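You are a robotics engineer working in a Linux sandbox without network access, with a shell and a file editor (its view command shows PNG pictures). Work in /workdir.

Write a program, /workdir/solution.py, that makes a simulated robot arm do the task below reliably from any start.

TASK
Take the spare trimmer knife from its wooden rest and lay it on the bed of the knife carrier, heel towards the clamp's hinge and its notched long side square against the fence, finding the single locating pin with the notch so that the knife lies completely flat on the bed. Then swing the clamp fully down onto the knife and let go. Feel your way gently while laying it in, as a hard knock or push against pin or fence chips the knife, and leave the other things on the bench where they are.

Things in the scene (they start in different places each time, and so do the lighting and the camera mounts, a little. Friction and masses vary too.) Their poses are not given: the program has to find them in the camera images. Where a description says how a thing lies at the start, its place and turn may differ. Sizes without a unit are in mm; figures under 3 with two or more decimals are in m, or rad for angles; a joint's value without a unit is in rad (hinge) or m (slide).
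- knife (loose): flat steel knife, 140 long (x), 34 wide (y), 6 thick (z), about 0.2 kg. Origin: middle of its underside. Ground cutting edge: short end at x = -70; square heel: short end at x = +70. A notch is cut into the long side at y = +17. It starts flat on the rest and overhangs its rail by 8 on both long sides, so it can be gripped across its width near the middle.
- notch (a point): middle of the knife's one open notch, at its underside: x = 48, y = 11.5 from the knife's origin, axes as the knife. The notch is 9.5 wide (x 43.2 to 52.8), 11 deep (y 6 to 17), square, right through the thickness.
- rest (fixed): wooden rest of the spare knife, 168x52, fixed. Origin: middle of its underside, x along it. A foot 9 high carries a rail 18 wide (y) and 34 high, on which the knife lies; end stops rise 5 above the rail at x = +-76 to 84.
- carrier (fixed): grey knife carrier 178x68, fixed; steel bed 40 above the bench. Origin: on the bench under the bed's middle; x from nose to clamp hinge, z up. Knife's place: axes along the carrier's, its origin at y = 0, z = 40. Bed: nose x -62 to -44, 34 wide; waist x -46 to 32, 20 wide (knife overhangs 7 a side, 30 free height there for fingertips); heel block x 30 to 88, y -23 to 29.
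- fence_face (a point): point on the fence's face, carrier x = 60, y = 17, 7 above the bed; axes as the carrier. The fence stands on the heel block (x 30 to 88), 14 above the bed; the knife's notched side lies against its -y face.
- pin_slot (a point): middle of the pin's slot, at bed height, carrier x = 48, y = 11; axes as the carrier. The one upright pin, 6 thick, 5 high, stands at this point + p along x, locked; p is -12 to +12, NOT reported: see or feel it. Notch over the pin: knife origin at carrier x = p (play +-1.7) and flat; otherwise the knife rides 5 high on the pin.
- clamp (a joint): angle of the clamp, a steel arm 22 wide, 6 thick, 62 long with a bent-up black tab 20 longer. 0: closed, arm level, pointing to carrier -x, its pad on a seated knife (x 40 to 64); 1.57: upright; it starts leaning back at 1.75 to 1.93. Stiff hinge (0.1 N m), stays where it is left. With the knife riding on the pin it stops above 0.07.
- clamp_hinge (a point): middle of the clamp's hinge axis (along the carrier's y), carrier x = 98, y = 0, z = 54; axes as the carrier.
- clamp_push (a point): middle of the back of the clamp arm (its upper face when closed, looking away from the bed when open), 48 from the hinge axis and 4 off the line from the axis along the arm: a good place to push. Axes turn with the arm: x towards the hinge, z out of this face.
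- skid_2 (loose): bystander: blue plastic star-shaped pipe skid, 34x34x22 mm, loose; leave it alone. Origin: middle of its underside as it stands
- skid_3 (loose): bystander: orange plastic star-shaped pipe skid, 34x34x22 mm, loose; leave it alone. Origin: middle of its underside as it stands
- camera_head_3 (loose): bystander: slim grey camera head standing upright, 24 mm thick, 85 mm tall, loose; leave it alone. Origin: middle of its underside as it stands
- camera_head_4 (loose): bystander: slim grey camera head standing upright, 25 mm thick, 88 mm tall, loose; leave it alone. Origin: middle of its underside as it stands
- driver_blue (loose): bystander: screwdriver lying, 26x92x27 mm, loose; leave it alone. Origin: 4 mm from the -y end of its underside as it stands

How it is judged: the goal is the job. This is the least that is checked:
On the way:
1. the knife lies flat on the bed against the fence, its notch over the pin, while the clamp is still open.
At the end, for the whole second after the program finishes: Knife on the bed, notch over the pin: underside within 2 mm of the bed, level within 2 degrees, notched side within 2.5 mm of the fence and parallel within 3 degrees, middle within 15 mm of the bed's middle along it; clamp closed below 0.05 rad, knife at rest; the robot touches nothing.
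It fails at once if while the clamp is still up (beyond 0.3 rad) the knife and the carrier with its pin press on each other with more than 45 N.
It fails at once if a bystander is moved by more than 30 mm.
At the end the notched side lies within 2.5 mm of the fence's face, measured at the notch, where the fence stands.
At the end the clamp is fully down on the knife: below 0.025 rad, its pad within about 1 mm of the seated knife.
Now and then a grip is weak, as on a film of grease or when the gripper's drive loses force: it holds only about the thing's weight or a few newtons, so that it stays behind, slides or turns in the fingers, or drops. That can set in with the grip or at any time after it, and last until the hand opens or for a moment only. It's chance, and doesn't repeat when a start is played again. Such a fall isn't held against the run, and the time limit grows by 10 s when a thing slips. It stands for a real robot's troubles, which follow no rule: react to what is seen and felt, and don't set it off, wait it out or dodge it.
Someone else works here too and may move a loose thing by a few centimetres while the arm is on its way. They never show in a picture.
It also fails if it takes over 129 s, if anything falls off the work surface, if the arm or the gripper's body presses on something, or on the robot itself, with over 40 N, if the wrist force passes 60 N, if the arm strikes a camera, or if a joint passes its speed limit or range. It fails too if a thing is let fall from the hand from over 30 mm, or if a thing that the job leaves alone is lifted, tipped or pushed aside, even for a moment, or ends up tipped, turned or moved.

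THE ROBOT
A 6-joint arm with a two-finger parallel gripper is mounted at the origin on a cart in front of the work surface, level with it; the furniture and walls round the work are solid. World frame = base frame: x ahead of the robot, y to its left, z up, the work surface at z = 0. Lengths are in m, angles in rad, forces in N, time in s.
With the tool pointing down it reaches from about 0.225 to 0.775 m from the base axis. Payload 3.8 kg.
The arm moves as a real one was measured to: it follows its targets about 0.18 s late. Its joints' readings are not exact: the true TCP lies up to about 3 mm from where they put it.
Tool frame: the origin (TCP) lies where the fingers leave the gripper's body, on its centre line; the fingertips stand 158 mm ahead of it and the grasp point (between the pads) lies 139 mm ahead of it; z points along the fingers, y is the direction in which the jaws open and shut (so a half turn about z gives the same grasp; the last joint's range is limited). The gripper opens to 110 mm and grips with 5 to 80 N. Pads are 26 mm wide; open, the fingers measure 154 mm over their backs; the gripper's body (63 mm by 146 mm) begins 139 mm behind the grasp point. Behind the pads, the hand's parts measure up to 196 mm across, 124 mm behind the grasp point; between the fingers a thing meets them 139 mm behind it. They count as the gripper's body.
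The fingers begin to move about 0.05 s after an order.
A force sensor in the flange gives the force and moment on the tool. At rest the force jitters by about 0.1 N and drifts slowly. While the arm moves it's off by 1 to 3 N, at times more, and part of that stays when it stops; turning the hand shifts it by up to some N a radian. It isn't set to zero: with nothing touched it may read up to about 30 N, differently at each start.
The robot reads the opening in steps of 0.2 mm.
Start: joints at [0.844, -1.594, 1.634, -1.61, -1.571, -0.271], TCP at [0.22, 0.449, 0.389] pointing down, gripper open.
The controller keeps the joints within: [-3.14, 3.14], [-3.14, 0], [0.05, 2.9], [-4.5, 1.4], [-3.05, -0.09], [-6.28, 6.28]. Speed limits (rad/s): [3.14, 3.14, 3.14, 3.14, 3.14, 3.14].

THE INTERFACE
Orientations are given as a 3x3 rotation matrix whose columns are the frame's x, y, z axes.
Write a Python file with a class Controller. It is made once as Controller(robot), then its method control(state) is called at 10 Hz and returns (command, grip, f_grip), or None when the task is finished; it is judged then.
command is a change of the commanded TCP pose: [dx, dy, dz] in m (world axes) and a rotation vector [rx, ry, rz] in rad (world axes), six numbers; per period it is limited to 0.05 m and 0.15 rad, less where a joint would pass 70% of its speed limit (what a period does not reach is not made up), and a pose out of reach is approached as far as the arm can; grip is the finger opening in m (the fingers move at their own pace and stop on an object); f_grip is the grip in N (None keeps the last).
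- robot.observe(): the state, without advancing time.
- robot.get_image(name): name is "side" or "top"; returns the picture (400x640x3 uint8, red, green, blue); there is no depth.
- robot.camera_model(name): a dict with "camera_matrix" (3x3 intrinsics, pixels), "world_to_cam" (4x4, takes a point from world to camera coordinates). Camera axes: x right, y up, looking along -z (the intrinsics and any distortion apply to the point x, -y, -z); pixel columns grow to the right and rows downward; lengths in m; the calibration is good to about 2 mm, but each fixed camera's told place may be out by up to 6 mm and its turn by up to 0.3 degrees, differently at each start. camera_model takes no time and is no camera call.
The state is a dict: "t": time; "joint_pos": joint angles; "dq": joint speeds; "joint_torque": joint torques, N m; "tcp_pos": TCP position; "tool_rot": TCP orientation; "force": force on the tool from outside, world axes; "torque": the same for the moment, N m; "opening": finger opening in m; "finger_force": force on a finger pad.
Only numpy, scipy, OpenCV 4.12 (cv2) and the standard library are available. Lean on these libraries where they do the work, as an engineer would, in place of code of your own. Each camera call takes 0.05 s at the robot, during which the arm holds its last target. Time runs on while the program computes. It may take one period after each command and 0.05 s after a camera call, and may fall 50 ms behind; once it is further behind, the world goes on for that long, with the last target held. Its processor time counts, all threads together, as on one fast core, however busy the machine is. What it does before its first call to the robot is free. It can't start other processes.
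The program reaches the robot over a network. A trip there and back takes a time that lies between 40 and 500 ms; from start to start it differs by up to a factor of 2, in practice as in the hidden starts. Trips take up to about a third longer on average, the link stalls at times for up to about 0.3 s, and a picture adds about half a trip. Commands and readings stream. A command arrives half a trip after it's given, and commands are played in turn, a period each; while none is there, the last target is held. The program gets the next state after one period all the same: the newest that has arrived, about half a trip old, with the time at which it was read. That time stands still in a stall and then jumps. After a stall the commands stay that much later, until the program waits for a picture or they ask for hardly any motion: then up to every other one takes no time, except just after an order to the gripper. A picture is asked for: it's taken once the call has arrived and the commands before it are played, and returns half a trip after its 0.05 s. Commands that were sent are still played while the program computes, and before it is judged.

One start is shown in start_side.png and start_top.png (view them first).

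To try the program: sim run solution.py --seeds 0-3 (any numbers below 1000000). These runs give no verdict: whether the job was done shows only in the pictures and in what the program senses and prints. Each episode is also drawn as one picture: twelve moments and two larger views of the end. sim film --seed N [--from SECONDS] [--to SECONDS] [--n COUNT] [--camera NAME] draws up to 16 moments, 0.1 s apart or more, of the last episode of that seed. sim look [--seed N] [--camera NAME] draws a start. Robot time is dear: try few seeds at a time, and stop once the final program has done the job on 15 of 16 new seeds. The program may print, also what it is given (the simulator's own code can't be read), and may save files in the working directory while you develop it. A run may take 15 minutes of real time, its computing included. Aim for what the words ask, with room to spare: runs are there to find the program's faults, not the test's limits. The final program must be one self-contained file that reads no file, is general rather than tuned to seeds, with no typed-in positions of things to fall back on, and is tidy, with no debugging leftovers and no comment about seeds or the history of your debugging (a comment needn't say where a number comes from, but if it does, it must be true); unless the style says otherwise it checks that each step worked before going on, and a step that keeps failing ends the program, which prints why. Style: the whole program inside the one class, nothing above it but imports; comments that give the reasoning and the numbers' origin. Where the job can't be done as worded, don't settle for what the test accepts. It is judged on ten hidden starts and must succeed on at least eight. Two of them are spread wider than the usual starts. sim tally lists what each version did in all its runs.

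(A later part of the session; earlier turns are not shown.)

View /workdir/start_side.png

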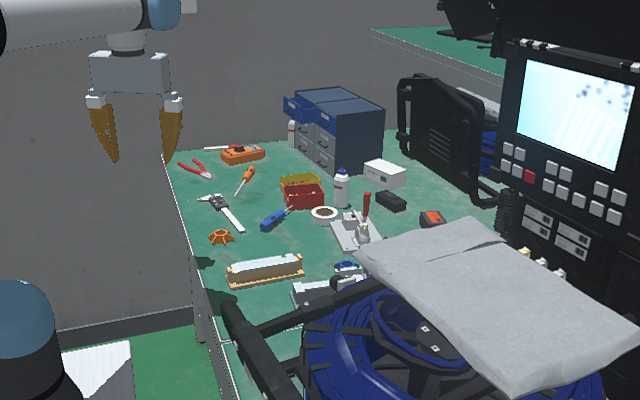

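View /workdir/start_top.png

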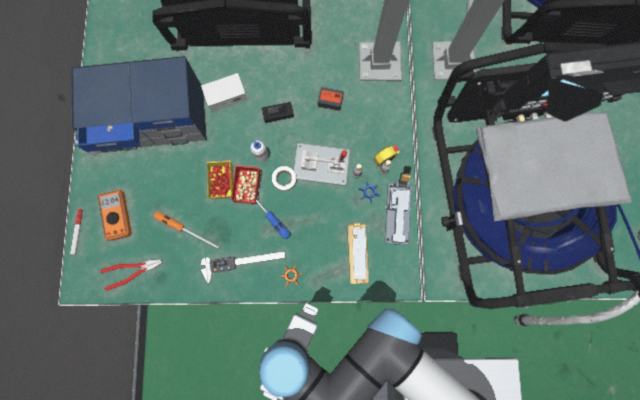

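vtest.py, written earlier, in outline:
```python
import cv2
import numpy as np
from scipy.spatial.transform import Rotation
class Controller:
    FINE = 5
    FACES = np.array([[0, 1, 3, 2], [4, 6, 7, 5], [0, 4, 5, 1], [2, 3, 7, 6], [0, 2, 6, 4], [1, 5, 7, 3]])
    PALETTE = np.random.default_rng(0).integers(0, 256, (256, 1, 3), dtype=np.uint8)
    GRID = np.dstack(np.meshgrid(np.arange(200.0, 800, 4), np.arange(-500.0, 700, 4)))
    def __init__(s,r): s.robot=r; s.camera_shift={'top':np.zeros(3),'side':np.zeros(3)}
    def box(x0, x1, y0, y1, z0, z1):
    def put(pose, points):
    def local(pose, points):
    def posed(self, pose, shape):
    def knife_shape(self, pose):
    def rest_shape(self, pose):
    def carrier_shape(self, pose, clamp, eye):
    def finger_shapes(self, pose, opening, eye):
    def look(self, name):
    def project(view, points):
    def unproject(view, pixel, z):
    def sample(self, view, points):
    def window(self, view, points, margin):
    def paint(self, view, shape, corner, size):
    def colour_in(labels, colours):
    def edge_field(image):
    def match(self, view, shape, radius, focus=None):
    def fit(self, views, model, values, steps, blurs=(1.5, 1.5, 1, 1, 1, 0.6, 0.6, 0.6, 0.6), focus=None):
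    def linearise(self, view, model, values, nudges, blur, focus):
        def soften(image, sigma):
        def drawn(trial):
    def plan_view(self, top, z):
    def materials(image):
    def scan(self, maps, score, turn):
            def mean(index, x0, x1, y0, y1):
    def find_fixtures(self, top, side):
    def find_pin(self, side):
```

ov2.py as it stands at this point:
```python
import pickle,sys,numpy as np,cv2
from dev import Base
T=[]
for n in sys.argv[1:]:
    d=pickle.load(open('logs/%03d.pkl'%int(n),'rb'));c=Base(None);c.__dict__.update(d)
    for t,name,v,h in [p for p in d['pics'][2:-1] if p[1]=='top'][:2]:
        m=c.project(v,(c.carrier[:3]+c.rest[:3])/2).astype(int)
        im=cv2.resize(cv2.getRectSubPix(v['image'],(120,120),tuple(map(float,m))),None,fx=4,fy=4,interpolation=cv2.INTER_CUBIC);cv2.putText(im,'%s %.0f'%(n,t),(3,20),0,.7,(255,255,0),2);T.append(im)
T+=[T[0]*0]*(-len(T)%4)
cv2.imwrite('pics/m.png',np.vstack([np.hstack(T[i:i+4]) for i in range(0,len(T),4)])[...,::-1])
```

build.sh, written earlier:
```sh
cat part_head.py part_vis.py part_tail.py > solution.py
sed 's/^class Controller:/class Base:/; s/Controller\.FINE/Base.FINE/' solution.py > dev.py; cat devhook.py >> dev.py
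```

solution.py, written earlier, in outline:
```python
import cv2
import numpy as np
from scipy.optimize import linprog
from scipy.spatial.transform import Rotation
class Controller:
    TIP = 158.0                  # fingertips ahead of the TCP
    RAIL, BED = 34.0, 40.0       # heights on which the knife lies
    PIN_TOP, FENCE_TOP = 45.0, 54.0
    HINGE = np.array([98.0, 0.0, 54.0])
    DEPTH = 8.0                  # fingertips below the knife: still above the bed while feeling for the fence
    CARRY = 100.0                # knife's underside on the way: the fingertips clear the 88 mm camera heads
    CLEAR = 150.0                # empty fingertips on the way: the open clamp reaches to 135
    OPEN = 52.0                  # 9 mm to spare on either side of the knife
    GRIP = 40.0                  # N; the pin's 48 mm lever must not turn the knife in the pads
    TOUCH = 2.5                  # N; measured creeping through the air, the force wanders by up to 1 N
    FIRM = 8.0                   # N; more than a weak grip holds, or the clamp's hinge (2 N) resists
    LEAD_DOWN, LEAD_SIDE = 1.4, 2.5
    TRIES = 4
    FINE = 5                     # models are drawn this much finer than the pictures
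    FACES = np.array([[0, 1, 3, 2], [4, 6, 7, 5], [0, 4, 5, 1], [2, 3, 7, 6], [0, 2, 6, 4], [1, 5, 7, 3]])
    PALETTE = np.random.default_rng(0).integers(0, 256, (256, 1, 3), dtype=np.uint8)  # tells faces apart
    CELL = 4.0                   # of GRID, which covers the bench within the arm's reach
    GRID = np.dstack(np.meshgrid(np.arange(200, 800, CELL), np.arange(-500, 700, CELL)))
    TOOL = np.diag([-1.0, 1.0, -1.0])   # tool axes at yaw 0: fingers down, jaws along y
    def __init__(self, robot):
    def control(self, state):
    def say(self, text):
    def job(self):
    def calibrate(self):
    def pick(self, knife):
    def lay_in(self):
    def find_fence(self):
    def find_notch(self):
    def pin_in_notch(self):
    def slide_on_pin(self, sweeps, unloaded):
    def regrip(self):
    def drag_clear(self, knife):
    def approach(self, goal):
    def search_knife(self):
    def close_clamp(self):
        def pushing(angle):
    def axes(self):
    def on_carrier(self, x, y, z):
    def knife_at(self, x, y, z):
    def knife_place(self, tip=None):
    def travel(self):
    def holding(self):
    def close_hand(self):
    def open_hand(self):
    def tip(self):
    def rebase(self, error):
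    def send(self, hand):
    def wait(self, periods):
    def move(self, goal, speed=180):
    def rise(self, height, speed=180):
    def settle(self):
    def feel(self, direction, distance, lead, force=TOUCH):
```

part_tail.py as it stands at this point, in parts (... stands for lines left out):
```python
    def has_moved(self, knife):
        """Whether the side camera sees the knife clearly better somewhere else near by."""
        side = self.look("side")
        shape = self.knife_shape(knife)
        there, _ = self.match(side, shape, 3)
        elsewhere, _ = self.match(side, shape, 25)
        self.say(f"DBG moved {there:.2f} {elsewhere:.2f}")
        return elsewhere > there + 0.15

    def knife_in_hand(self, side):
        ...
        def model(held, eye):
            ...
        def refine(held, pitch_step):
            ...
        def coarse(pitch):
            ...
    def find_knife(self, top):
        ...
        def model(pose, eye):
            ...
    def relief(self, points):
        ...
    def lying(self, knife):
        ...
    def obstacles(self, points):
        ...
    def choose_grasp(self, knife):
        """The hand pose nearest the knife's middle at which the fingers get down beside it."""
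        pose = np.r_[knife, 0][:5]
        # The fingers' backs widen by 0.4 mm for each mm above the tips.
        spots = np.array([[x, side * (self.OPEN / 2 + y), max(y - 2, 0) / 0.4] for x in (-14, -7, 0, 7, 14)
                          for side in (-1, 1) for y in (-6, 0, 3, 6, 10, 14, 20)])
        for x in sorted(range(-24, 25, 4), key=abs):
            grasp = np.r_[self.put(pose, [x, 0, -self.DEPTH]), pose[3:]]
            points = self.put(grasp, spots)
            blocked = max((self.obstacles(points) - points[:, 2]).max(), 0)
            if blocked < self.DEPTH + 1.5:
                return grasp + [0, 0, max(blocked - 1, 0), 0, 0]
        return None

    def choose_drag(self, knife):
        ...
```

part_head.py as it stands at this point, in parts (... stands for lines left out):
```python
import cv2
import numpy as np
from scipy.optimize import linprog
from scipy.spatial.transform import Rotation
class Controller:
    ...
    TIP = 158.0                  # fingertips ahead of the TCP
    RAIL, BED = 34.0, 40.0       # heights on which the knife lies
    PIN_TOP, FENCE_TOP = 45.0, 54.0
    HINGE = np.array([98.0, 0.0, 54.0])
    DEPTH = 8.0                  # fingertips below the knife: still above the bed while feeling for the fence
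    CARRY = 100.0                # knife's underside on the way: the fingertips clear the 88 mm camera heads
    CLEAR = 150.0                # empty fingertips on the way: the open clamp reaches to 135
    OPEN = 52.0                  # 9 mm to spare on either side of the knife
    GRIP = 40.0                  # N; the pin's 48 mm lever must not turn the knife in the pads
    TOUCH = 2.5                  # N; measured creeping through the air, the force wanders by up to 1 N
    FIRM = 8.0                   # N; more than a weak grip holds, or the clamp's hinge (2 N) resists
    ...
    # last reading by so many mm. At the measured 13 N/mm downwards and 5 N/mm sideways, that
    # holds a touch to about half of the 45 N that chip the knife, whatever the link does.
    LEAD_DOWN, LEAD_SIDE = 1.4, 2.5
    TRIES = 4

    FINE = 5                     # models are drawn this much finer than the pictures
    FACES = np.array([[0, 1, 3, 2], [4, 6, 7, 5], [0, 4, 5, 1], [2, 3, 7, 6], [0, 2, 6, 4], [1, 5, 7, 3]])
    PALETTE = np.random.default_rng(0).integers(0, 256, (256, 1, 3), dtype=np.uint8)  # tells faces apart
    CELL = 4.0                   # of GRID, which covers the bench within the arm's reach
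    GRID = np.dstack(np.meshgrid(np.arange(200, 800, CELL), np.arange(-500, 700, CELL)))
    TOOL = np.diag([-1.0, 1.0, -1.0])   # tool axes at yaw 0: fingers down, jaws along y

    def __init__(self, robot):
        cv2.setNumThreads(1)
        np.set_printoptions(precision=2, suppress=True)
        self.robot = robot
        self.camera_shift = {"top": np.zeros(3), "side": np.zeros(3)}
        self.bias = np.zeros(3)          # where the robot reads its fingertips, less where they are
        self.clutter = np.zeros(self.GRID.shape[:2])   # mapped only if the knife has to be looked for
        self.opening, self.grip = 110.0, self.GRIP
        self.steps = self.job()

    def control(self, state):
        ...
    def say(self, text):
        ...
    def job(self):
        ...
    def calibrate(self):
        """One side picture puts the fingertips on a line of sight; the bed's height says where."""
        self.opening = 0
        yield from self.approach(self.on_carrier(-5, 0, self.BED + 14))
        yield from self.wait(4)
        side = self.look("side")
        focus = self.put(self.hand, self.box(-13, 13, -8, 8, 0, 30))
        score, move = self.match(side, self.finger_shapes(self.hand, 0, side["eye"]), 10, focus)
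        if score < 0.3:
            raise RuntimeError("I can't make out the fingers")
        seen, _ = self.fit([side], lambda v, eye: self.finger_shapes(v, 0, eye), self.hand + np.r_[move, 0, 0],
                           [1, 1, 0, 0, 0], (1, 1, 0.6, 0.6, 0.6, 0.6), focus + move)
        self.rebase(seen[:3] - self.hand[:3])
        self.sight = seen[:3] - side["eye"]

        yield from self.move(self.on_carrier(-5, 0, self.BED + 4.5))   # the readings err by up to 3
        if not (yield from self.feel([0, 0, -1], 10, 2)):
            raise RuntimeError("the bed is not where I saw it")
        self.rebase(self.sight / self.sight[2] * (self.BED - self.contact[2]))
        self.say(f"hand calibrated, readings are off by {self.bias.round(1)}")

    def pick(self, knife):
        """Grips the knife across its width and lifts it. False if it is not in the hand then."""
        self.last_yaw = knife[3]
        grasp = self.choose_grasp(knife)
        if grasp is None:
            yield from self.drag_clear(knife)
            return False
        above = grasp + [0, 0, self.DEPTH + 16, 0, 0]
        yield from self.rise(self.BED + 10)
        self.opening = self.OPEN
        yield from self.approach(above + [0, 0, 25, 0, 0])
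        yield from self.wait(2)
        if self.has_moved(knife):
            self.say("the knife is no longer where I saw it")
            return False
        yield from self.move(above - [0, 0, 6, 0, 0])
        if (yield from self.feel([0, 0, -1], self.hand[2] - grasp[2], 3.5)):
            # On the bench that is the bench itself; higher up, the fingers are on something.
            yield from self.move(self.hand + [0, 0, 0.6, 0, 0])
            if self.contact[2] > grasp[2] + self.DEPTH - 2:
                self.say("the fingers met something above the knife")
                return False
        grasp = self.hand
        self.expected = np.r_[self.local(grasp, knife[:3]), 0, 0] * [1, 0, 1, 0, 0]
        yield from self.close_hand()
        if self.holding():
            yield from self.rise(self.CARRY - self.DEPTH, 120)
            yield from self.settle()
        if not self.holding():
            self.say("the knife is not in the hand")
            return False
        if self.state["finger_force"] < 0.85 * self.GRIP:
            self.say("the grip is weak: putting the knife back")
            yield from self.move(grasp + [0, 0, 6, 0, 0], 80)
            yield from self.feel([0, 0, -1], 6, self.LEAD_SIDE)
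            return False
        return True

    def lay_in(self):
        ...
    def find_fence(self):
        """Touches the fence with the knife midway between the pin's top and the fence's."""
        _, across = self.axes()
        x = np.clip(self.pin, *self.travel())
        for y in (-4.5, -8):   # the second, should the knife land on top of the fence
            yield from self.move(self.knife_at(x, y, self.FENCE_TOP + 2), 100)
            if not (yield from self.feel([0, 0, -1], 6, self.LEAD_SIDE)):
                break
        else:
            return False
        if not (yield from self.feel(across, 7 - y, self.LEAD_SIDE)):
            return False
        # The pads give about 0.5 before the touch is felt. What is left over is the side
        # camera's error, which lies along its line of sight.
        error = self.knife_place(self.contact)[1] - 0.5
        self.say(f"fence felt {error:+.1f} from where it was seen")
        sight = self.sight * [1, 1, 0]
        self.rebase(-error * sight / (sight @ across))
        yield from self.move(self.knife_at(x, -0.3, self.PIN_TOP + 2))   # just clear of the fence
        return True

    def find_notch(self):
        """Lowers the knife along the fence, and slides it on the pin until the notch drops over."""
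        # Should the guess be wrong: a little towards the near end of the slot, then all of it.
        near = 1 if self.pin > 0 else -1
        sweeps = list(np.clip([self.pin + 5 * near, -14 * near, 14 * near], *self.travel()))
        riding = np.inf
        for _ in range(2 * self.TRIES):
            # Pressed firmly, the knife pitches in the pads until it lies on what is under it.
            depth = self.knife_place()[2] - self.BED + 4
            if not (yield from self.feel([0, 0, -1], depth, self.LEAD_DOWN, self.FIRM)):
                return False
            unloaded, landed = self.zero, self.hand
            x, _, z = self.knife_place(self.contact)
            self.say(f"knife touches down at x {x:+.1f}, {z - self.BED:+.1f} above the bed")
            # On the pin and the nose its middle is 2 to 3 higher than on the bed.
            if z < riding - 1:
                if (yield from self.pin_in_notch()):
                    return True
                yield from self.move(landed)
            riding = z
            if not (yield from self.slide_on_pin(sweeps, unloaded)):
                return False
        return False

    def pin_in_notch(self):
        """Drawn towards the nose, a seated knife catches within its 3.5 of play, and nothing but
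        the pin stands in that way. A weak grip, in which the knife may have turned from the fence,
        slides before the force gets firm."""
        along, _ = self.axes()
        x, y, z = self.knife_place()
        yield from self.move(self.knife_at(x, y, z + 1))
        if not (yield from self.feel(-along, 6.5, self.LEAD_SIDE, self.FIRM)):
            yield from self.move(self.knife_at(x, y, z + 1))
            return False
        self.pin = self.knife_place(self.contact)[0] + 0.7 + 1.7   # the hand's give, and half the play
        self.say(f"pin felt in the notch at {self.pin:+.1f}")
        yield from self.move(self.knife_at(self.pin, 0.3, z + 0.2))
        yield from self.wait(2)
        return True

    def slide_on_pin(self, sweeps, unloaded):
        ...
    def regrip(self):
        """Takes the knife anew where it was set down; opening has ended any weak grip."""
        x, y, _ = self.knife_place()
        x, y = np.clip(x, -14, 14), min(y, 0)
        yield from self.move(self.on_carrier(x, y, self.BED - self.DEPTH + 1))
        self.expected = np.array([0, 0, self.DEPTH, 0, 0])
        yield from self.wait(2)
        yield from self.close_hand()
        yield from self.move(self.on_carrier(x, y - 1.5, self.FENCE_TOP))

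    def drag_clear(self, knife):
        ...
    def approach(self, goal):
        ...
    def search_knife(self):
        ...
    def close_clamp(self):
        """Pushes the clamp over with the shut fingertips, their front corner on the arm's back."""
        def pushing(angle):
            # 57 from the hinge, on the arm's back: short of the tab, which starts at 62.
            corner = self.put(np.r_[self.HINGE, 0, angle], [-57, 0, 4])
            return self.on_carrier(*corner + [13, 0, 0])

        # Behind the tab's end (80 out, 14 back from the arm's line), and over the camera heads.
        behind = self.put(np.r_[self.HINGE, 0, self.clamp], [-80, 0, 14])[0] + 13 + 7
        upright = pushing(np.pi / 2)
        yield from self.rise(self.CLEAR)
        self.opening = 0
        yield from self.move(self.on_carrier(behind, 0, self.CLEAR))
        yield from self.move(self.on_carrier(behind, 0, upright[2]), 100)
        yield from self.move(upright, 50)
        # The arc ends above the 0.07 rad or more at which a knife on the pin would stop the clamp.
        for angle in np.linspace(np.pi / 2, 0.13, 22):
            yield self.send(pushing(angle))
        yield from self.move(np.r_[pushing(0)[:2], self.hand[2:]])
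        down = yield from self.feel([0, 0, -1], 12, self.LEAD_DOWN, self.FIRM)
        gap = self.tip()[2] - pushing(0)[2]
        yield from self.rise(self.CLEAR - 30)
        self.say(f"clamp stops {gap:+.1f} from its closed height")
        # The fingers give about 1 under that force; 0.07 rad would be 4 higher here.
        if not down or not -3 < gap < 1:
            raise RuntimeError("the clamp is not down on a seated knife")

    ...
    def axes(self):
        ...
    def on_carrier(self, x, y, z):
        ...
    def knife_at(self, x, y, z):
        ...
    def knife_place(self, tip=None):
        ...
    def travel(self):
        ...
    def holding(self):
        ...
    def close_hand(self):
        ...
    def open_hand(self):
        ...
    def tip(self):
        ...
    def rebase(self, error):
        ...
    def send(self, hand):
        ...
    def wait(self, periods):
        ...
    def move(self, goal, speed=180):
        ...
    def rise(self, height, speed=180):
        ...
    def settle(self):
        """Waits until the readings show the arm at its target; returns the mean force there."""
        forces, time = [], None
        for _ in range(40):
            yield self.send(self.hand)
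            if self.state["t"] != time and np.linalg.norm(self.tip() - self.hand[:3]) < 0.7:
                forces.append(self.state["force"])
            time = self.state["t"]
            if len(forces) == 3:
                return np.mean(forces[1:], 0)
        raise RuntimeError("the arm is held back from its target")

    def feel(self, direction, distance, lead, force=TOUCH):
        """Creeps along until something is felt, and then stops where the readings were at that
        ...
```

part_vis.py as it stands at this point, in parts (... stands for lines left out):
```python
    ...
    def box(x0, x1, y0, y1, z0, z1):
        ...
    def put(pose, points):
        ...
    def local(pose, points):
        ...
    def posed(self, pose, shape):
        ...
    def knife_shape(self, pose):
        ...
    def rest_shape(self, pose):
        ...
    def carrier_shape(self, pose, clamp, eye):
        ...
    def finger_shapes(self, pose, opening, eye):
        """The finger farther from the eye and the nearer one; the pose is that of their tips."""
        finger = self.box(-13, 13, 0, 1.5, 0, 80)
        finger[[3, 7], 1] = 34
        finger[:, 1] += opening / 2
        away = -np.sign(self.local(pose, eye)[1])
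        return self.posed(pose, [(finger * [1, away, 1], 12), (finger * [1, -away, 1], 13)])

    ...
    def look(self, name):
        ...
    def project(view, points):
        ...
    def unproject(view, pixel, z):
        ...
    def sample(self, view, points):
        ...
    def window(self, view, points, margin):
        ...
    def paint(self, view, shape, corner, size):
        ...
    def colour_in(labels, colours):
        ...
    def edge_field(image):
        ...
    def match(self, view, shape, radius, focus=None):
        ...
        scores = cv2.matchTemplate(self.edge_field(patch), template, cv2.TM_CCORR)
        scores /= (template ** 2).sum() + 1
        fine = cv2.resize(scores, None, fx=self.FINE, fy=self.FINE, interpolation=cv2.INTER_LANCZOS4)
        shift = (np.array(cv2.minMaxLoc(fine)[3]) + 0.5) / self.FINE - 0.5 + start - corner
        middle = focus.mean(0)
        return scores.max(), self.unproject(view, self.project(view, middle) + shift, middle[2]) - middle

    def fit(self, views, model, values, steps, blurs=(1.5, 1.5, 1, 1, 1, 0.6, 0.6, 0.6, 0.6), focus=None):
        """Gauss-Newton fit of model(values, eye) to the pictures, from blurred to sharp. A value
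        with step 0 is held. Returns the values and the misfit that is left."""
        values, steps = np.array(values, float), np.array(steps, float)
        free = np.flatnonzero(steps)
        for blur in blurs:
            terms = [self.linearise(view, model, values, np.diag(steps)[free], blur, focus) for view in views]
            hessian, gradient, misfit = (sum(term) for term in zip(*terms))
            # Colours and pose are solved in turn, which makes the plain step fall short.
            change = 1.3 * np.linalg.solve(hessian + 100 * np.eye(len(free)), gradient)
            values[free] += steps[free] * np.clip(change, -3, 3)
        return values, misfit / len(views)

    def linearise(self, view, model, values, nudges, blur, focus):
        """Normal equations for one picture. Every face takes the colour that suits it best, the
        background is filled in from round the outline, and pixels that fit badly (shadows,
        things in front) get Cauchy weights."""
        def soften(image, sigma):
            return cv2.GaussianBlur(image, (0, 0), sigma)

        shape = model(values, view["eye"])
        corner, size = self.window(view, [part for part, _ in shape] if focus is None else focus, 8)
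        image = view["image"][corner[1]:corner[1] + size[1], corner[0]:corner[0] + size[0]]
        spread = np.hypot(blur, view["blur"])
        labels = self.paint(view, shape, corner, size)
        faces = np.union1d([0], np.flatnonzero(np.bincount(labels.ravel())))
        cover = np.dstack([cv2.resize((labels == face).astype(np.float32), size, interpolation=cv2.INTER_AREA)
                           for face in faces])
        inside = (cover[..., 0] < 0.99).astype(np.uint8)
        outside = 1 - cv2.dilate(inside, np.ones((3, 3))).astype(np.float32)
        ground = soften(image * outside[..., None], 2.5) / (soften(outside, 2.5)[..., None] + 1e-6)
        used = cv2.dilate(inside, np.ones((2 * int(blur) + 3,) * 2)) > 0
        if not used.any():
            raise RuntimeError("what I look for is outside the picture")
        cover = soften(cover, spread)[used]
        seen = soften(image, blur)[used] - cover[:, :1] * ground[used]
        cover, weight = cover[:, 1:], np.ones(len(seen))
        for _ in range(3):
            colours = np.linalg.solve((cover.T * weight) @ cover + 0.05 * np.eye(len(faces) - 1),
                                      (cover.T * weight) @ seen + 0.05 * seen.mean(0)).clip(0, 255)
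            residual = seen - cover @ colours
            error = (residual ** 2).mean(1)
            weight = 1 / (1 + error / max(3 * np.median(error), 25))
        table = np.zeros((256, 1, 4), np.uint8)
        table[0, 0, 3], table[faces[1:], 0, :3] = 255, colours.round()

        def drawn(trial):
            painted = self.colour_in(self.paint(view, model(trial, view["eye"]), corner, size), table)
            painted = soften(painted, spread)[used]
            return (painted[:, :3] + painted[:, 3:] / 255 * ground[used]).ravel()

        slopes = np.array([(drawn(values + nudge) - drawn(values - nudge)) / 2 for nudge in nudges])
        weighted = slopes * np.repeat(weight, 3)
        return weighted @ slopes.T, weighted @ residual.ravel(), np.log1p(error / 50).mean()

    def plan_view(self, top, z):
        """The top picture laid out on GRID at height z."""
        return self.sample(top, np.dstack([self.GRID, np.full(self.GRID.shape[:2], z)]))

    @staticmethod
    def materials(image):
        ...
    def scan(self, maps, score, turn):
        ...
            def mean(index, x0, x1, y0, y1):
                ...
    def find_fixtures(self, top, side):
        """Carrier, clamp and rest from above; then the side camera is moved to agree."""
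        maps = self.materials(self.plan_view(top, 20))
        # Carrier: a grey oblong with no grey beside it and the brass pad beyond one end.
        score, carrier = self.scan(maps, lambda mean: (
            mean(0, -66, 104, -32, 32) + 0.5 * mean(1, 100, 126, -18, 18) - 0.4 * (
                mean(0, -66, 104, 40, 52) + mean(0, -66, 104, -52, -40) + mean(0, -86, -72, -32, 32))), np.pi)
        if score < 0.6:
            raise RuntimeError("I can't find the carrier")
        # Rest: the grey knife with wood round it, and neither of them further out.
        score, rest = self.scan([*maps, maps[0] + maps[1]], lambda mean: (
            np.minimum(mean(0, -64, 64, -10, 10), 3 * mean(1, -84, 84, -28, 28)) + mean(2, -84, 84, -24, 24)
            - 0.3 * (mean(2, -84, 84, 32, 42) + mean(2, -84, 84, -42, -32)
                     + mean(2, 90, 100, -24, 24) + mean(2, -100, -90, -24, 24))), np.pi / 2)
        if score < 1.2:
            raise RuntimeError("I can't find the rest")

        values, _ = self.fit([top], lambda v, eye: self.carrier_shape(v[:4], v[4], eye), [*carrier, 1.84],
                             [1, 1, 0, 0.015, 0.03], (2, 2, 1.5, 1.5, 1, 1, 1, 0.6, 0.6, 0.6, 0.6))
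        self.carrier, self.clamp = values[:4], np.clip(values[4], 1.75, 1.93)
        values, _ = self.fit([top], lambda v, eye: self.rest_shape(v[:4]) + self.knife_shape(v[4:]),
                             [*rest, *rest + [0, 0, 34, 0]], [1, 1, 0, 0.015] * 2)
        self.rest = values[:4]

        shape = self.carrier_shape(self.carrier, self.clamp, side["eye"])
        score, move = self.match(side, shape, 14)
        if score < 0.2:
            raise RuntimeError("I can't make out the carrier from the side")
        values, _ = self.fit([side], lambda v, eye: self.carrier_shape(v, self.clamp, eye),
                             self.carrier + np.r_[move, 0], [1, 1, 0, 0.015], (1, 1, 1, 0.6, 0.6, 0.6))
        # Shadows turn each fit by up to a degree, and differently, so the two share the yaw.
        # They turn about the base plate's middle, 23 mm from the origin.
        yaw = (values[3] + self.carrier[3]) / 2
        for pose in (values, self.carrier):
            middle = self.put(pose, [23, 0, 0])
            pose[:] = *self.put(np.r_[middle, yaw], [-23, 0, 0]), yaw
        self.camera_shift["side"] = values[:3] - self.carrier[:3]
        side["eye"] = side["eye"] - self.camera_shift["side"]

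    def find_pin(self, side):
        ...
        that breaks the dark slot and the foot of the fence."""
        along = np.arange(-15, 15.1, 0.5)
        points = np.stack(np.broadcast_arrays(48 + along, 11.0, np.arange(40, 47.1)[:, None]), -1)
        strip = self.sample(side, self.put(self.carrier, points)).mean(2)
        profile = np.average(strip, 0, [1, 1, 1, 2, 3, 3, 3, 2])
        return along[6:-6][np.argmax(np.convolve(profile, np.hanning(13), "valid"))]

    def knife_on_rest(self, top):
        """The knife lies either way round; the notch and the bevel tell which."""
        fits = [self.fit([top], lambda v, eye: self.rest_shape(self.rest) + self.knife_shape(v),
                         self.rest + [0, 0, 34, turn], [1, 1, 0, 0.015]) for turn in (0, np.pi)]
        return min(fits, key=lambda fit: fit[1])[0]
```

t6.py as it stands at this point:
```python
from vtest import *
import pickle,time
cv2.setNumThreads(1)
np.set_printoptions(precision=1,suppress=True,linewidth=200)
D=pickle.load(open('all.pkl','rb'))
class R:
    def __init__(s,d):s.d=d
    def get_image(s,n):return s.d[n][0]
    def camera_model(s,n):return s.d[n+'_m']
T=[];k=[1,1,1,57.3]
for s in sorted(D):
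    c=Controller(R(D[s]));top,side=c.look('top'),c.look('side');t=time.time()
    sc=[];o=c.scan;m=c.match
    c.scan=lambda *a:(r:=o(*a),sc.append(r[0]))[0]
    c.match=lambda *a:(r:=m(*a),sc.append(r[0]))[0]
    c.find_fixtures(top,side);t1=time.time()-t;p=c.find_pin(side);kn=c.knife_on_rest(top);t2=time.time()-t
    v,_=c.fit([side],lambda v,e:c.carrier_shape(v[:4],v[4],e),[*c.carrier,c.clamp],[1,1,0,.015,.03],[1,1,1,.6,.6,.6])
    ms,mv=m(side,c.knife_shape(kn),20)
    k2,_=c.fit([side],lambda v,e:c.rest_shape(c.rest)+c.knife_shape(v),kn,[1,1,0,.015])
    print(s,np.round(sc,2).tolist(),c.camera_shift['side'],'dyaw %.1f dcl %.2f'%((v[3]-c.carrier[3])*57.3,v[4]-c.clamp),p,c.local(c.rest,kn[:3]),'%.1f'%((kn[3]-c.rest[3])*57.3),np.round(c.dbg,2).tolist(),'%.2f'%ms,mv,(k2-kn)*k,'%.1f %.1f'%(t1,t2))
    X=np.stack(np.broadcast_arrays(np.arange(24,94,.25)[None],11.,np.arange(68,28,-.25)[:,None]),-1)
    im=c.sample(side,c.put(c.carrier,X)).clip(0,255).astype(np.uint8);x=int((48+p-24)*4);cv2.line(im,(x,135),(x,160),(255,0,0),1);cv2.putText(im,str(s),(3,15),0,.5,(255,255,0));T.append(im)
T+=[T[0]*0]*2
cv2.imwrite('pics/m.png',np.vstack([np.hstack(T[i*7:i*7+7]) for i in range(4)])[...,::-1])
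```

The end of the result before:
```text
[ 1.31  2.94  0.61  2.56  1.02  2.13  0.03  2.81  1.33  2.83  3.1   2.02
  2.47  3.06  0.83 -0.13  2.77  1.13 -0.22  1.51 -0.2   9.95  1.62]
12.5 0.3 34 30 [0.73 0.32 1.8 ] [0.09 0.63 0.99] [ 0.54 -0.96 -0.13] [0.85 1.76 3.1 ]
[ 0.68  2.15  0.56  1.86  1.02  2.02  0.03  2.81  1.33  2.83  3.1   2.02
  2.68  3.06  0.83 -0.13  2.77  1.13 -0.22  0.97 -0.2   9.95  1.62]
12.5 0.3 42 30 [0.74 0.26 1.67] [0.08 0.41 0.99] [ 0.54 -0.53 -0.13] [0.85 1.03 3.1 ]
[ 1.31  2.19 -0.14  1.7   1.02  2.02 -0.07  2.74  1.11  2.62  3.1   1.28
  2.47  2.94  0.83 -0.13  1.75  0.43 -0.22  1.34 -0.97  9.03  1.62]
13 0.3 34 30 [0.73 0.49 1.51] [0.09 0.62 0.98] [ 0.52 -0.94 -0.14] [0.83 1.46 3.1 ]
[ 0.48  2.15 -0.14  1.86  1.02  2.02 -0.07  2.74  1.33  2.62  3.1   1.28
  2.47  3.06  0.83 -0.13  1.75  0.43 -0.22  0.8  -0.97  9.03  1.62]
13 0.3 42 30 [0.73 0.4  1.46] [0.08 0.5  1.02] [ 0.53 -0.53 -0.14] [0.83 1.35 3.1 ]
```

```bash
cd /workdir; python3 - <<'E'
import re
def rep(a,b):
    global s
    assert s.count(a)==1,a
    s=s.replace(a,b)
s=open('part_head.py').read()
a=s.index('        side = self.look("side")\n        focus = self.put(self.hand');b=s.index("        yield from self.move(self.on_carrier(-5, 0, self.BED + 4.5")
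s=s[:a]+'''        side = self.look("side")
        self.rebase(self.find_fingers(side))
        self.sight = self.hand[:3] - side["eye"]

'''+s[b:]
rep("        yield from self.move(self.knife_at(x, -0.3, self.PIN_TOP + 2))   # just clear of the fence",
    "        yield from self.move(self.knife_at(x, -0.3, self.knife_place()[2]))   # just clear of the fence")
rep('''        # Should the guess be wrong''','''        if abs(np.clip(self.pin, *self.travel()) - self.pin) > 1.5:   # gripped too far off its middle
            return False
        # Should the guess be wrong''')
rep("self.knife_at(self.pin, 0.3, z + 0.2))","self.knife_at(self.pin, 0.6, z + 0.2))   # some 2 N against the fence")
rep('''        yield from self.move(self.on_carrier(x, y, self.BED - self.DEPTH + 1))
        self.expected = np.array([0, 0, self.DEPTH, 0, 0])
        yield from self.wait(2)
''','''        yield from self.move(self.on_carrier(x, y, max(self.hand[2], self.BED - self.DEPTH)))
        yield from self.feel([0, 0, -1], self.hand[2] - self.BED + self.DEPTH, self.LEAD_OPEN)
        self.expected = np.array([0, 0, self.BED + 1 - self.hand[2], 0, 0])   # it lies 0 to 3 above the bed
''')
rep("self.hand[2] - grasp[2], 3.5)","self.hand[2] - grasp[2], self.LEAD_OPEN)")
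rep("    TRIES = 4","    LEAD_OPEN = 3.5              # open fingers going down beside the knife: 9 N/mm, and 60 N at stake\n    TRIES = 4")
a=s.index("        forces, time = [], None");b=s.index("    def feel(")
s=s[:a]+'''        forces, time = [], None
        for period in range(40):
            yield self.send(self.hand)
            near = 0.7 if period < 20 else 3   # after 2 s it is not the link: the hand leans on something
            if self.state["t"] != time and np.linalg.norm(self.tip() - self.hand[:3]) < near:
                forces.append(self.state["force"])
            time = self.state["t"]
            if len(forces) == 3:
                return np.mean(forces[1:], 0)
        raise RuntimeError("the arm is held back from its target")

'''+s[b:]
rep('''        yield from self.rise(self.CLEAR - 30)
''','''        yield from self.rise(self.CLEAR - 30)
        yield from self.settle()
''')
open('part_head.py','w').write(s)

s=open('part_vis.py').read()
rep('''        finger = self.box(-13, 13, 0, 1.5, 0, 80)
        finger[[3, 7], 1] = 34
''','''        finger = self.box(-13, 13, 0, 0.3, 1, 80)   # in the pictures they end 1 short of where they touch
        finger[[3, 7], 1] = 42
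''')
rep("(finger * [1, -away, 1], 13)","(finger * [1, -away, 1], 12)")
rep('''  # tells faces apart''' if False else "    def plan_view(","    def plan_view(")
a=s.index('        shape = self.carrier_shape(self.carrier, self.clamp, side["eye"])');b=s.index('        self.camera_shift["side"] = values')
s=s[:a]+'''        # Either fixture may be partly hidden from the side, so they are matched together.
        shape = (self.rest_shape(self.rest) + self.knife_shape(values[4:])
                 + self.carrier_shape(self.carrier, self.clamp, side["eye"]))
        score, move = self.match(side, shape, 14)
        if score < 0.2:
            raise RuntimeError("I can't make out the fixtures from the side")
        matched = self.carrier + np.r_[move, 0]
        values, _ = self.fit([side], lambda v, eye: self.carrier_shape(v, self.clamp, eye),
                             matched, [1, 1, 0, 0.015], (1, 1, 1, 0.6, 0.6, 0.6))
        if (np.abs(values - matched) > [6, 6, 1, 0.06]).any():   # led astray by what stands in front
            values = matched
        # Shadows turn each fit by up to a degree, and differently, so the two share the yaw.
        # They turn about the base plate's middle, 23 mm from the origin.
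        yaw = (values[3] + self.carrier[3]) / 2
        for pose in (values, self.carrier):
            middle = self.put(pose, [23, 0, 0])
            pose[:] = *self.put(np.r_[middle, yaw], [-23, 0, 0]), yaw
'''+s[b:]
rep("    def knife_on_rest(",'''    def find_fingers(self, side):
        """How far, at the commanded height, the shut fingertips are seen from where they should be.
        Only how orange the picture is counts, which leaves out the edges of steel and shadows."""
        red, _, blue = np.moveaxis(side["image"], -1, 0)
        orange = 150 * np.clip((red - blue) / (red + blue + 10), 0, 1)
        score, move = self.match(dict(side, image=cv2.merge([orange] * 3)),
                                 self.finger_shapes(self.hand, 0, side["eye"]), 10,
                                 self.put(self.hand, self.box(-13, 13, -8, 8, 0, 30)))
        if score < 0.3:
            raise RuntimeError("I can't make out the fingers")
        return move

    def knife_on_rest(''')
# fits use one picture only
rep("def fit(self, views,","def fit(self, view,")
rep("to the pictures, from","to the picture, from")
rep('''            terms = [self.linearise(view, model, values, np.diag(steps)[free], blur, focus) for view in views]
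            hessian, gradient, misfit = (sum(term) for term in zip(*terms))
''','''            hessian, gradient, misfit = self.linearise(view, model, values, np.diag(steps)[free], blur, focus)
''')
rep("misfit / len(views)","misfit")
rep("Normal equations for one picture.","Normal equations of the fit.")
s=re.sub(r"self\.fit\(\[(\w+)\]",r"self.fit(\1",s)
open('part_vis.py','w').write(s)

s=open('part_tail.py').read()
s=re.sub(r"self\.fit\(\[(\w+)\]",r"self.fit(\1",s)
s=re.sub(r'.*DBG.*\n','',s)
rep("by 0.4 mm for","by 0.5 mm for");rep("max(y - 2, 0) / 0.4","max(y - 2, 0) / 0.5")
open('part_tail.py','w').write(s)
s=open('part_head.py').read()
rep("  # tells faces apart\n","  # tells faces apart,\n    PALETTE[73:79] = PALETTE[73]   # but for the fingers' (material 12), which show only in outline\n")
open('part_head.py','w').write(s)
E
sh build.sh; sed -i 's/from vtest import \*/from solution import */; s/c.fit(\[side\]/c.fit(side/g' t6.py
for s in $(seq 26 61); do for c in top side; do p=$(sim look --seed $s --camera $c | sed 's/picture: //'); mv $p looks/${c}_$s.png; done; done
sed -i 's/range(1,26)/range(1,62)/' reg.py; python3 reg.py >/dev/null
python3 - <<'E'
s=open('t6.py').read()
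s=s.replace("np.round(c.dbg,2).tolist(),","").replace("T+=[T[0]*0]*2","T+=[T[0]*0]*1").replace("range(4)","range(9)")
open('t6.py','w').write(s)
E
OMP_NUM_THREADS=1 python3 t6.py | cut -c1-170
```

```text
0 [1.16, 1.92, 0.68] [-6.22 -3.78  0.  ] dyaw -0.2 dcl -0.02 -11.5 [ 2.4   1.72 34.  ] 2.5 0.79 [0.71 0.68 0.  ] [-0.01  0.01  0.    0.19] 1.0 1.2
1 [1.12, 1.93, 0.58] [  6.16 -15.51   0.  ] dyaw -0.2 dcl -0.04 7.5 [ 0.43 -0.2  34.  ] -2.4 0.56 [0.13 1.43 0.  ] [-0.35  0.9   0.   -1.03] 1.1 1.3
2 [1.13, 1.94, 0.62] [-1.39  2.76  0.  ] dyaw -0.3 dcl -0.05 5.0 [ 1.63 -0.39 34.  ] -0.8 0.73 [-1.7  -1.07  0.  ] [-1.98 -1.68  0.   -0.04] 1.1 1.4
3 [1.15, 1.94, 0.66] [-5.58 -0.73  0.  ] dyaw -0.2 dcl -0.01 1.0 [-2.73  0.44 34.  ] -0.7 0.74 [1.99 3.32 0.  ] [1.41 1.95 0.   0.41] 0.9 1.1
4 [1.11, 1.91, 0.69] [-2.16  9.15  0.  ] dyaw 0.1 dcl 0.01 7.0 [ 0.57  1.57 34.  ] -0.7 0.77 [-0.21  0.94  0.  ] [-1.27 -0.52  0.    0.2 ] 1.0 1.2
5 [1.17, 1.93, 0.78] [-1.52  1.33  0.  ] dyaw 0.2 dcl 0.01 11.5 [ 2.86  0.25 34.  ] -0.3 0.85 [2.51 2.44 0.  ] [ 1.66  0.93  0.   -0.44] 0.9 1.1
6 [1.12, 1.95, 0.63] [-4.05  3.77  0.  ] dyaw -0.3 dcl -0.01 12.0 [-1.63 -2.05 34.  ] -3.1 0.72 [-0.18  0.89  0.  ] [-0.73 -0.11  0.   -0.53] 1.0 1.2
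7 [1.18, 1.89, 0.64] [-8.38 -9.26  0.  ] dyaw -0.1 dcl -0.07 -1.0 [-0.31 -1.33 34.  ] -1.6 0.70 [ 0.66 -1.93  0.  ] [ 0.21 -2.77  0.    0.2 ] 1.0 1.2
8 [1.17, 1.9, 0.69] [1.19 4.52 0.  ] dyaw -0.2 dcl -0.03 -8.0 [ 1.64 -1.55 34.  ] -2.3 0.76 [-2.57 -0.79  0.  ] [-2.18 -1.12  0.   -0.53] 1.1 1.3
9 [1.09, 1.94, 0.71] [-2.65 -2.67  0.  ] dyaw -0.0 dcl 0.04 8.5 [-0.17 -0.31 34.  ] -3.2 0.73 [0.81 1.32 0.  ] [ 0.61  0.19  0.   -0.48] 1.0 1.3
10 [1.11, 1.94, 0.66] [-3.63 -0.05  0.  ] dyaw -0.1 dcl -0.02 7.0 [ 2.95  0.6  34.  ] 0.8 0.74 [0.08 1.74 0.  ] [ 0.63  1.35  0.   -0.86] 0.9 1.2
11 [1.07, 1.97, 0.55] [-4.95 -2.42  0.  ] dyaw 0.1 dcl -0.11 -5.0 [ 0.88 -0.98 34.  ] 1.1 0.76 [-1.35  0.45  0.  ] [-1.61  0.06  0.   -0.67] 1.1 1.3
12 [1.18, 1.9, 0.68] [ 0.04 -2.35  0.  ] dyaw -0.3 dcl -0.07 -6.5 [ 1.93 -2.44 34.  ] -2.6 0.76 [1.58 2.01 0.  ] [ 0.74  0.26  0.   -0.47] 1.2 1.4
13 [1.11, 1.95, 0.74] [-8.33 -0.36  0.  ] dyaw -0.1 dcl -0.02 -1.5 [ 3.11 -1.58 34.  ] -2.9 0.81 [0.69 2.28 0.  ] [ 0.62  1.31  0.   -0.91] 1.0 1.2
14 [1.11, 1.89, 0.54] [-2.26  0.95  0.  ] dyaw -1.0 dcl -0.00 4.0 [ 0.94  0.72 34.  ] 1.3 0.64 [5.7  3.68 0.  ] [ 5.33  2.79  0.   -0.72] 1.0 1.2
15 [0.99, 1.88, 0.63] [-3.72 -3.4   0.  ] dyaw 0.4 dcl -0.05 10.5 [ 3.08  0.75 34.  ] 0.3 0.76 [0.49 3.55 0.  ] [-0.8   1.63  0.    0.35] 1.0 1.2
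16 [1.19, 1.91, 0.69] [0.43 0.1  0.  ] dyaw -0.0 dcl 0.01 5.0 [ 2.01 -1.5  34.  ] -2.3 0.71 [2.9  2.17 0.  ] [2.37 1.19 0.   0.15] 1.0 1.3
17 [1.12, 1.93, 0.66] [-1.99 -1.06 -0.  ] dyaw -0.1 dcl -0.03 2.5 [-1.03 -0.57 34.  ] 0.8 0.74 [-0.44  0.15  0.  ] [-1.45 -0.25  0.    0.16] 1.1 1.3
18 [1.15, 1.93, 0.67] [-6.03 -1.9   0.  ] dyaw 0.2 dcl -0.01 9.0 [-1.72 -0.88 34.  ] 2.2 0.67 [-0.32  1.78  0.  ] [-0.29  1.24  0.    0.82] 1.1 1.4
19 [1.11, 1.94, 0.71] [-5.78  1.27  0.  ] dyaw -0.2 dcl -0.04 3.0 [ 2.4   2.02 34.  ] -0.7 0.80 [1.84 3.1  0.  ] [ 1.82  2.85  0.   -0.2 ] 1.0 1.2
20 [1.15, 1.88, 0.51] [-1.88  5.56 -0.  ] dyaw -0.3 dcl -0.05 -10.5 [ 0.83  0.63 34.  ] -1.3 0.71 [2.35 0.6  0.  ] [ 2.24  0.78  0.   -0.17] 1.0 1.2
21 [1.16, 1.95, 0.73] [-2.76 -2.07  0.  ] dyaw 0.0 dcl -0.00 -7.0 [ 1.19 -1.56 34.  ] 3.5 0.54 [0.56 1.66 0.  ] [-0.17  1.05  0.   -0.02] 1.0 1.2
22 [1.17, 1.87, 0.69] [-4.36 -3.33  0.  ] dyaw -0.3 dcl -0.10 -4.0 [ 0.47  0.32 34.  ] -0.1 0.71 [1.3  1.21 0.  ] [ 1.26  0.09  0.   -0.06] 0.9 1.2
23 [1.17, 1.92, 0.53] [-2.98  0.28  0.  ] dyaw 0.2 dcl -0.02 -0.5 [ 0.57 -0.82 34.  ] -2.5 0.68 [0.55 3.85 0.  ] [ 0.88  2.01  0.   -0.11] 0.9 1.2
24 [1.18, 1.96, 0.62] [-1.76  4.63  0.  ] dyaw 0.2 dcl -0.01 -10.5 [ 3.07  1.32 34.  ] 3.1 0.63 [-23.29 -28.5    0.  ] [4.6  3.47 0.   0.06] 0.9 1.2
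25 [1.13, 1.94, 0.56] [-1.99 -3.63 -0.  ] dyaw 0.3 dcl -0.09 7.5 [-2.42  1.14 34.  ] -1.2 0.67 [-0.17  2.83  0.  ] [-0.18  1.36  0.    0.2 ] 1.0 1.2
26 [1.01, 1.97, 0.49] [-4.14 -0.7   0.  ] dyaw -0.5 dcl -0.10 1.0 [-1.49  0.3  34.  ] 2.8 0.81 [-0.24  0.92  0.  ] [-0.47  0.75  0.   -0.07] 1.0 1.3
27 [1.18, 1.95, 0.73] [-2.3  -5.05  0.  ] dyaw -0.4 dcl -0.06 10.5 [ 2.89  0.22 34.  ] 2.7 0.78 [3.73 2.73 0.  ] [2.91 1.68 0.   0.19] 1.1 1.3
28 [1.05, 1.92, 0.66] [-4.92  5.15  0.  ] dyaw -0.0 dcl -0.04 0.5 [-1.3  -2.13 34.  ] 0.8 0.79 [-0.6   1.08  0.  ] [-1.22  0.53  0.   -0.3 ] 1.1 1.3
29 [1.1, 1.95, 0.64] [ 0.58 -0.77  0.  ] dyaw 0.1 dcl 0.01 8.5 [-1.68  0.34 34.  ] 3.0 0.78 [-1.24  2.08  0.  ] [-1.87  2.12  0.    0.08] 1.1 1.4
30 [1.13, 1.96, 0.54] [-4.56 -5.51  0.  ] dyaw -0.2 dcl -0.08 -2.0 [-0.36  0.47 34.  ] 2.1 0.56 [-0.43  0.19  0.  ] [-1.4   1.11  0.   -0.22] 1.4 1.8
31 [1.15, 1.9, 0.55] [-10.07  -4.65   0.  ] dyaw -0.7 dcl -0.05 -4.5 [ 0.84  0.84 34.  ] 1.2 0.49 [-1.48  5.03  0.  ] [-3.99  4.53  0.    1.36] 1.2 1.4
32 [1.07, 1.87, 0.71] [-7.59 -2.83  0.  ] dyaw -0.5 dcl -0.01 9.5 [-0.22 -1.24 34.  ] 0.6 0.73 [0.65 0.57 0.  ] [ 0.84 -0.14  0.   -0.16] 1.0 1.2
33 [1.13, 1.95, 0.63] [ 3.32 -1.4  -0.  ] dyaw 0.1 dcl -0.04 -10.0 [ 0.61  0.58 34.  ] -2.9 0.79 [-1.33  0.42  0.  ] [-1.66  0.75  0.    0.07] 1.1 1.3
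34 [1.03, 1.94, 0.67] [-6.2  -2.84 -0.  ] dyaw 0.3 dcl 0.02 -7.5 [ 2.63  1.19 34.  ] 1.8 0.72 [0.61 4.21 0.  ] [-0.06  2.65  0.    0.15] 1.2 1.4
35 [1.04, 1.91, 0.67] [-2.29  1.    0.  ] dyaw 0.1 dcl -0.11 -3.5 [ 2.59  0.04 34.  ] 3.4 0.76 [2.19 1.52 0.  ] [ 1.95  1.34  0.   -0.09] 1.0 1.2
36 [1.09, 1.96, 0.61] [-3.27 -5.44  0.  ] dyaw -0.4 dcl -0.08 10.5 [-0.93 -1.03 34.  ] 1.0 0.75 [-1.29  0.44  0.  ] [-1.26 -0.44  0.   -0.13] 1.2 1.5
37 [1.18, 1.92, 0.64] [-2.86 -6.91 -0.  ] dyaw 0.1 dcl -0.00 -9.5 [-2.26  1.47 34.  ] -1.9 0.74 [2.38 2.54 0.  ] [2.04 0.61 0.   0.3 ] 1.4 1.7
38 [1.06, 1.9, 0.75] [-7.89 -8.91  0.  ] dyaw -0.4 dcl -0.03 3.5 [ 0.34 -1.19 34.  ] 1.3 0.75 [0.28 0.84 0.  ] [-0.31  0.18  0.    0.03] 1.3 1.7
39 [1.18, 1.95, 0.64] [-1.03  5.46 -0.  ] dyaw 0.1 dcl -0.07 -6.5 [ 1.15  0.79 34.  ] -1.9 0.80 [2.98 2.95 0.  ] [2.53 2.63 0.   0.07] 1.1 1.3
40 [1.07, 1.9, 0.69] [-4.25 -2.42  0.  ] dyaw 0.2 dcl -0.06 -11.5 [ 1.2  -1.46 34.  ] 1.0 0.78 [2.01 3.12 0.  ] [1.46 2.29 0.   0.38] 1.3 1.7
41 [1.12, 1.96, 0.71] [-4.82 -1.63 -0.  ] dyaw -0.3 dcl -0.03 -0.5 [ 1.6   1.53 34.  ] -1.4 0.83 [-0.63  1.2   0.  ] [-0.72 -0.17  0.   -0.33] 1.6 1.9
42 [0.93, 1.94, 0.54] [-7.22  2.88  0.  ] dyaw -0.4 dcl -0.07 8.5 [ 0.12 -1.28 34.  ] 1.2 0.71 [0.72 0.79 0.  ] [-0.16  0.44  0.   -0.53] 1.6 2.0
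43 [1.15, 1.92, 0.69] [-5.01 -6.41  0.  ] dyaw 0.1 dcl -0.01 -6.0 [-0.2   1.74 34.  ] -1.8 0.80 [0.27 0.88 0.  ] [-0.03  0.75  0.   -0.07] 1.8 2.1
44 [1.14, 1.94, 0.6] [-4.52  0.49 -0.  ] dyaw -0.1 dcl -0.04 12.0 [-0.1  2.  34. ] 2.2 0.71 [-0.59  1.19  0.  ] [-1.16  0.34  0.    0.11] 1.9 2.3
45 [1.12, 1.93, 0.6] [3.14 2.96 0.  ] dyaw 0.5 dcl 0.03 0.5 [ 1.29  0.25 34.  ] 1.7 0.80 [-2.81  0.1   0.  ] [-3.28  0.07  0.    0.02] 2.0 2.5
46 [1.18, 1.92, 0.53] [-10.53  -0.04  -0.  ] dyaw -0.4 dcl -0.06 -6.5 [ 3.64 -0.62 34.  ] -0.1 0.49 [-16.16   2.74   0.  ] [ 1.26  1.24  0.   -0.67] 1.7 2.2
47 [1.06, 1.94, 0.56] [ 3.98 -1.37 -0.  ] dyaw 0.4 dcl -0.03 9.0 [-2.03  1.16 34.  ] 0.3 0.77 [-2.57  0.84  0.  ] [-2.65  0.06  0.    0.41] 1.9 2.4
48 [1.12, 1.95, 0.68] [-1.96 -0.58 -0.  ] dyaw 0.1 dcl -0.06 -1.5 [-1.89 -1.32 34.  ] -0.0 0.68 [0.05 1.81 0.  ] [-1.28  0.97  0.   -0.06] 1.3 1.6
49 [1.1, 1.92, 0.68] [ 1.7  -3.06  0.  ] dyaw -0.4 dcl 0.01 4.5 [-3.33  1.04 34.  ] -1.4 0.62 [-1.44  1.45  0.  ] [-1.74  0.51  0.   -0.13] 1.5 2.0
50 [1.07, 1.94, 0.58] [ 3.89 -5.25 -0.  ] dyaw 0.2 dcl -0.05 -9.5 [-2.2   0.86 34.  ] -0.9 0.78 [-0.83  0.33  0.  ] [-0.58 -0.59  0.    0.54] 2.1 2.6
51 [1.18, 1.95, 0.67] [ -4.41 -10.67   0.  ] dyaw 0.1 dcl -0.07 5.0 [-0.46  0.97 34.  ] -2.7 0.67 [1.27 1.24 0.  ] [ 0.69 -0.27  0.    0.73] 2.0 2.5
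52 [1.14, 1.95, 0.55] [-0.23  7.46  0.  ] dyaw -0.0 dcl 0.00 -10.5 [ 2.18  1.17 34.  ] -2.8 0.71 [3.03 1.98 0.  ] [2.91 2.03 0.   0.23] 1.5 1.9
53 [1.16, 1.87, 0.64] [1.61 4.83 0.  ] dyaw -0.2 dcl -0.11 3.0 [ 1.4  -1.62 34.  ] 0.7 0.78 [2.9  1.02 0.  ] [ 2.49  0.95  0.   -0.13] 1.8 2.2
54 [1.07, 1.87, 0.66] [-2.49 -7.62 -0.  ] dyaw -0.0 dcl -0.01 -8.5 [ 2.65 -0.19 34.  ] -2.3 0.80 [1.2  1.06 0.  ] [1.03 0.91 0.   0.01] 1.2 1.5
55 [1.16, 1.92, 0.66] [-0.36  3.03  0.  ] dyaw -0.0 dcl -0.07 -3.5 [ 0.15 -0.95 34.  ] -3.2 0.69 [1.35 1.26 0.  ] [ 1.49  0.44  0.   -0.35] 1.7 2.3
56 [1.13, 1.97, 0.57] [ 1.42  5.87 -0.  ] dyaw 0.1 dcl -0.08 6.0 [-1.19  0.93 34.  ] 0.9 0.77 [0.41 1.52 0.  ] [-0.16  1.41  0.   -0.34] 1.9 2.3
57 [1.04, 1.94, 0.51] [-2.8  -4.21 -0.  ] dyaw -0.1 dcl -0.04 11.5 [-1.24 -1.31 34.  ] 3.3 0.80 [1.07 0.46 0.  ] [ 0.67 -0.06  0.    0.18] 1.8 2.3
58 [1.16, 1.94, 0.64] [-6.09  1.04  0.  ] dyaw -0.1 dcl -0.01 -2.0 [ 2.36 -0.1  34.  ] 3.1 0.78 [ 4.65 -0.39  0.  ] [4.46 0.07 0.   0.31] 1.4 1.8
59 [1.16, 1.94, 0.55] [-0.61 -5.05  0.  ] dyaw 0.1 dcl -0.04 -10.0 [ 0.81  0.38 34.  ] -0.6 0.54 [-9.57 -0.34  0.  ] [4.43 1.83 0.   0.32] 1.4 1.8
60 [1.14, 1.94, 0.58] [-5.66 -5.74  0.  ] dyaw 0.3 dcl 0.01 7.5 [-1.81  0.61 34.  ] 0.7 0.74 [1.05 2.78 0.  ] [0.57 2.55 0.   0.42] 1.6 2.0
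61 [1.15, 1.9, 0.68] [-7.32 -2.38  0.  ] dyaw -0.2 dcl -0.08 4.0 [ 1.34 -0.12 34.  ] 0.6 0.74 [0.87 2.94 0.  ] [ 0.22  0.68  0.   -0.73] 1.3 1.6
```

```bash
cd /workdir; python3 - <<'E'
def rep(a,b):
    global s
    assert s.count(a)==1,a
    s=s.replace(a,b)
s=open('part_head.py').read()
rep('''        if self.has_moved(knife):
''','''        # Only once: if the top camera then says otherwise, the side view is what deceives.
        if not self.doubted and self.has_moved(knife):
            self.doubted = True
''')
rep("        self.steps = self.job()","        self.doubted = False\n        self.steps = self.job()")
open('part_head.py','w').write(s)
E
cat >> devhook.py <<'E'
LOW=None
_send2=Base.send
def send2(s,hand):
    c,o,g=_send2(s,hand)
    if LOW and hasattr(s,'held'):
        s.lowleft=getattr(s,'lowleft',3)
        if s.lowleft and (s.hand[2]<LOW or s.lowleft<3): s.lowleft-=1; o=0.036
    return c,o,g
Base.send=send2
E
sh build.sh; sed 's/^LOW=None/LOW=46/' dev.py > dev_a.py; sed 's/^LOW=None/LOW=65/' dev.py > dev_b.py; sim run dev_a.py --seeds 22 | grep -v "drawn";  sim run dev_b.py --seeds 23-24 | grep -v "drawn"; python3 ov2.py 23 24 25
```

```text
seed 22: ran (93.23 s, 1.24 s of it while the program computed)
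  peaks (forces smoothed over 0.04 s; joint_speed as a share of its limit): {'wrist_N': 44.2, 'joint_speed': 0.39}
  printed:
      0.0 s  carrier at [469.23 391.08   0.     0.09], pin near -4.5, knife at [484.43 230.96  34.     0.64]
     11.2 s  hand calibrated, readings are off by [-1.3 -2.7 -2.2]
     27.5 s  knife in the hand at [3. 0. 8. 0. 0.]
     33.5 s  the knife is lost from the hand
     36.3 s  knife found at [463.56 383.36  40.     0.09   0.    -0.  ]
     52.9 s  knife in the hand at [1.84 0.   8.   0.   0.  ]
     61.6 s  fence felt +3.7 from where it was seen
     69.6 s  knife touches down at x -4.3, -0.1 above the bed
     72.4 s  pin felt in the notch at -4.3
     89.7 s  clamp stops -1.5 from its closed height
     89.7 s  done: knife seated, clamp down
    logs/023.pkl
1 run
seed 23: ran (81.42 s, 1.17 s of it while the program computed)
  peaks (forces smoothed over 0.04 s; joint_speed as a share of its limit): {'wrist_N': 15.4, 'joint_speed': 0.36}
  printed:
      0.0 s  carrier at [456.53 391.95   0.     0.11], pin near +0.0, knife at [430.1  253.53  34.     0.65]
     10.1 s  hand calibrated, readings are off by [-2.7  1.  -2.3]
     24.5 s  knife in the hand at [1.04 0.   8.   0.   0.  ]
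     29.8 s  the knife is lost from the hand
     32.6 s  knife found at [459.07 388.85  40.05   0.16  -0.     0.  ]
     47.5 s  knife in the hand at [ 0.03 -0.    8.    0.    0.  ]
     54.1 s  fence felt +0.2 from where it was seen
     60.8 s  knife touches down at x +0.2, -0.1 above the bed
     63.2 s  pin felt in the notch at +1.0
     78.5 s  clamp stops -0.4 from its closed height
     78.5 s  done: knife seated, clamp down
    logs/025.pkl
seed 24: ran (14.52 s, 0.68 s of it while the program computed)
  peaks (forces smoothed over 0.04 s; joint_speed as a share of its limit): {'wrist_N': 0.86, 'joint_speed': 0.23}
  printed:
      0.0 s  carrier at [386.26 422.35   0.     0.01], pin near -9.5, knife at [501.09 197.39  34.    -0.48]
     11.6 s  stopped: the bed is not where I saw it
    logs/024.pkl
2 run
```

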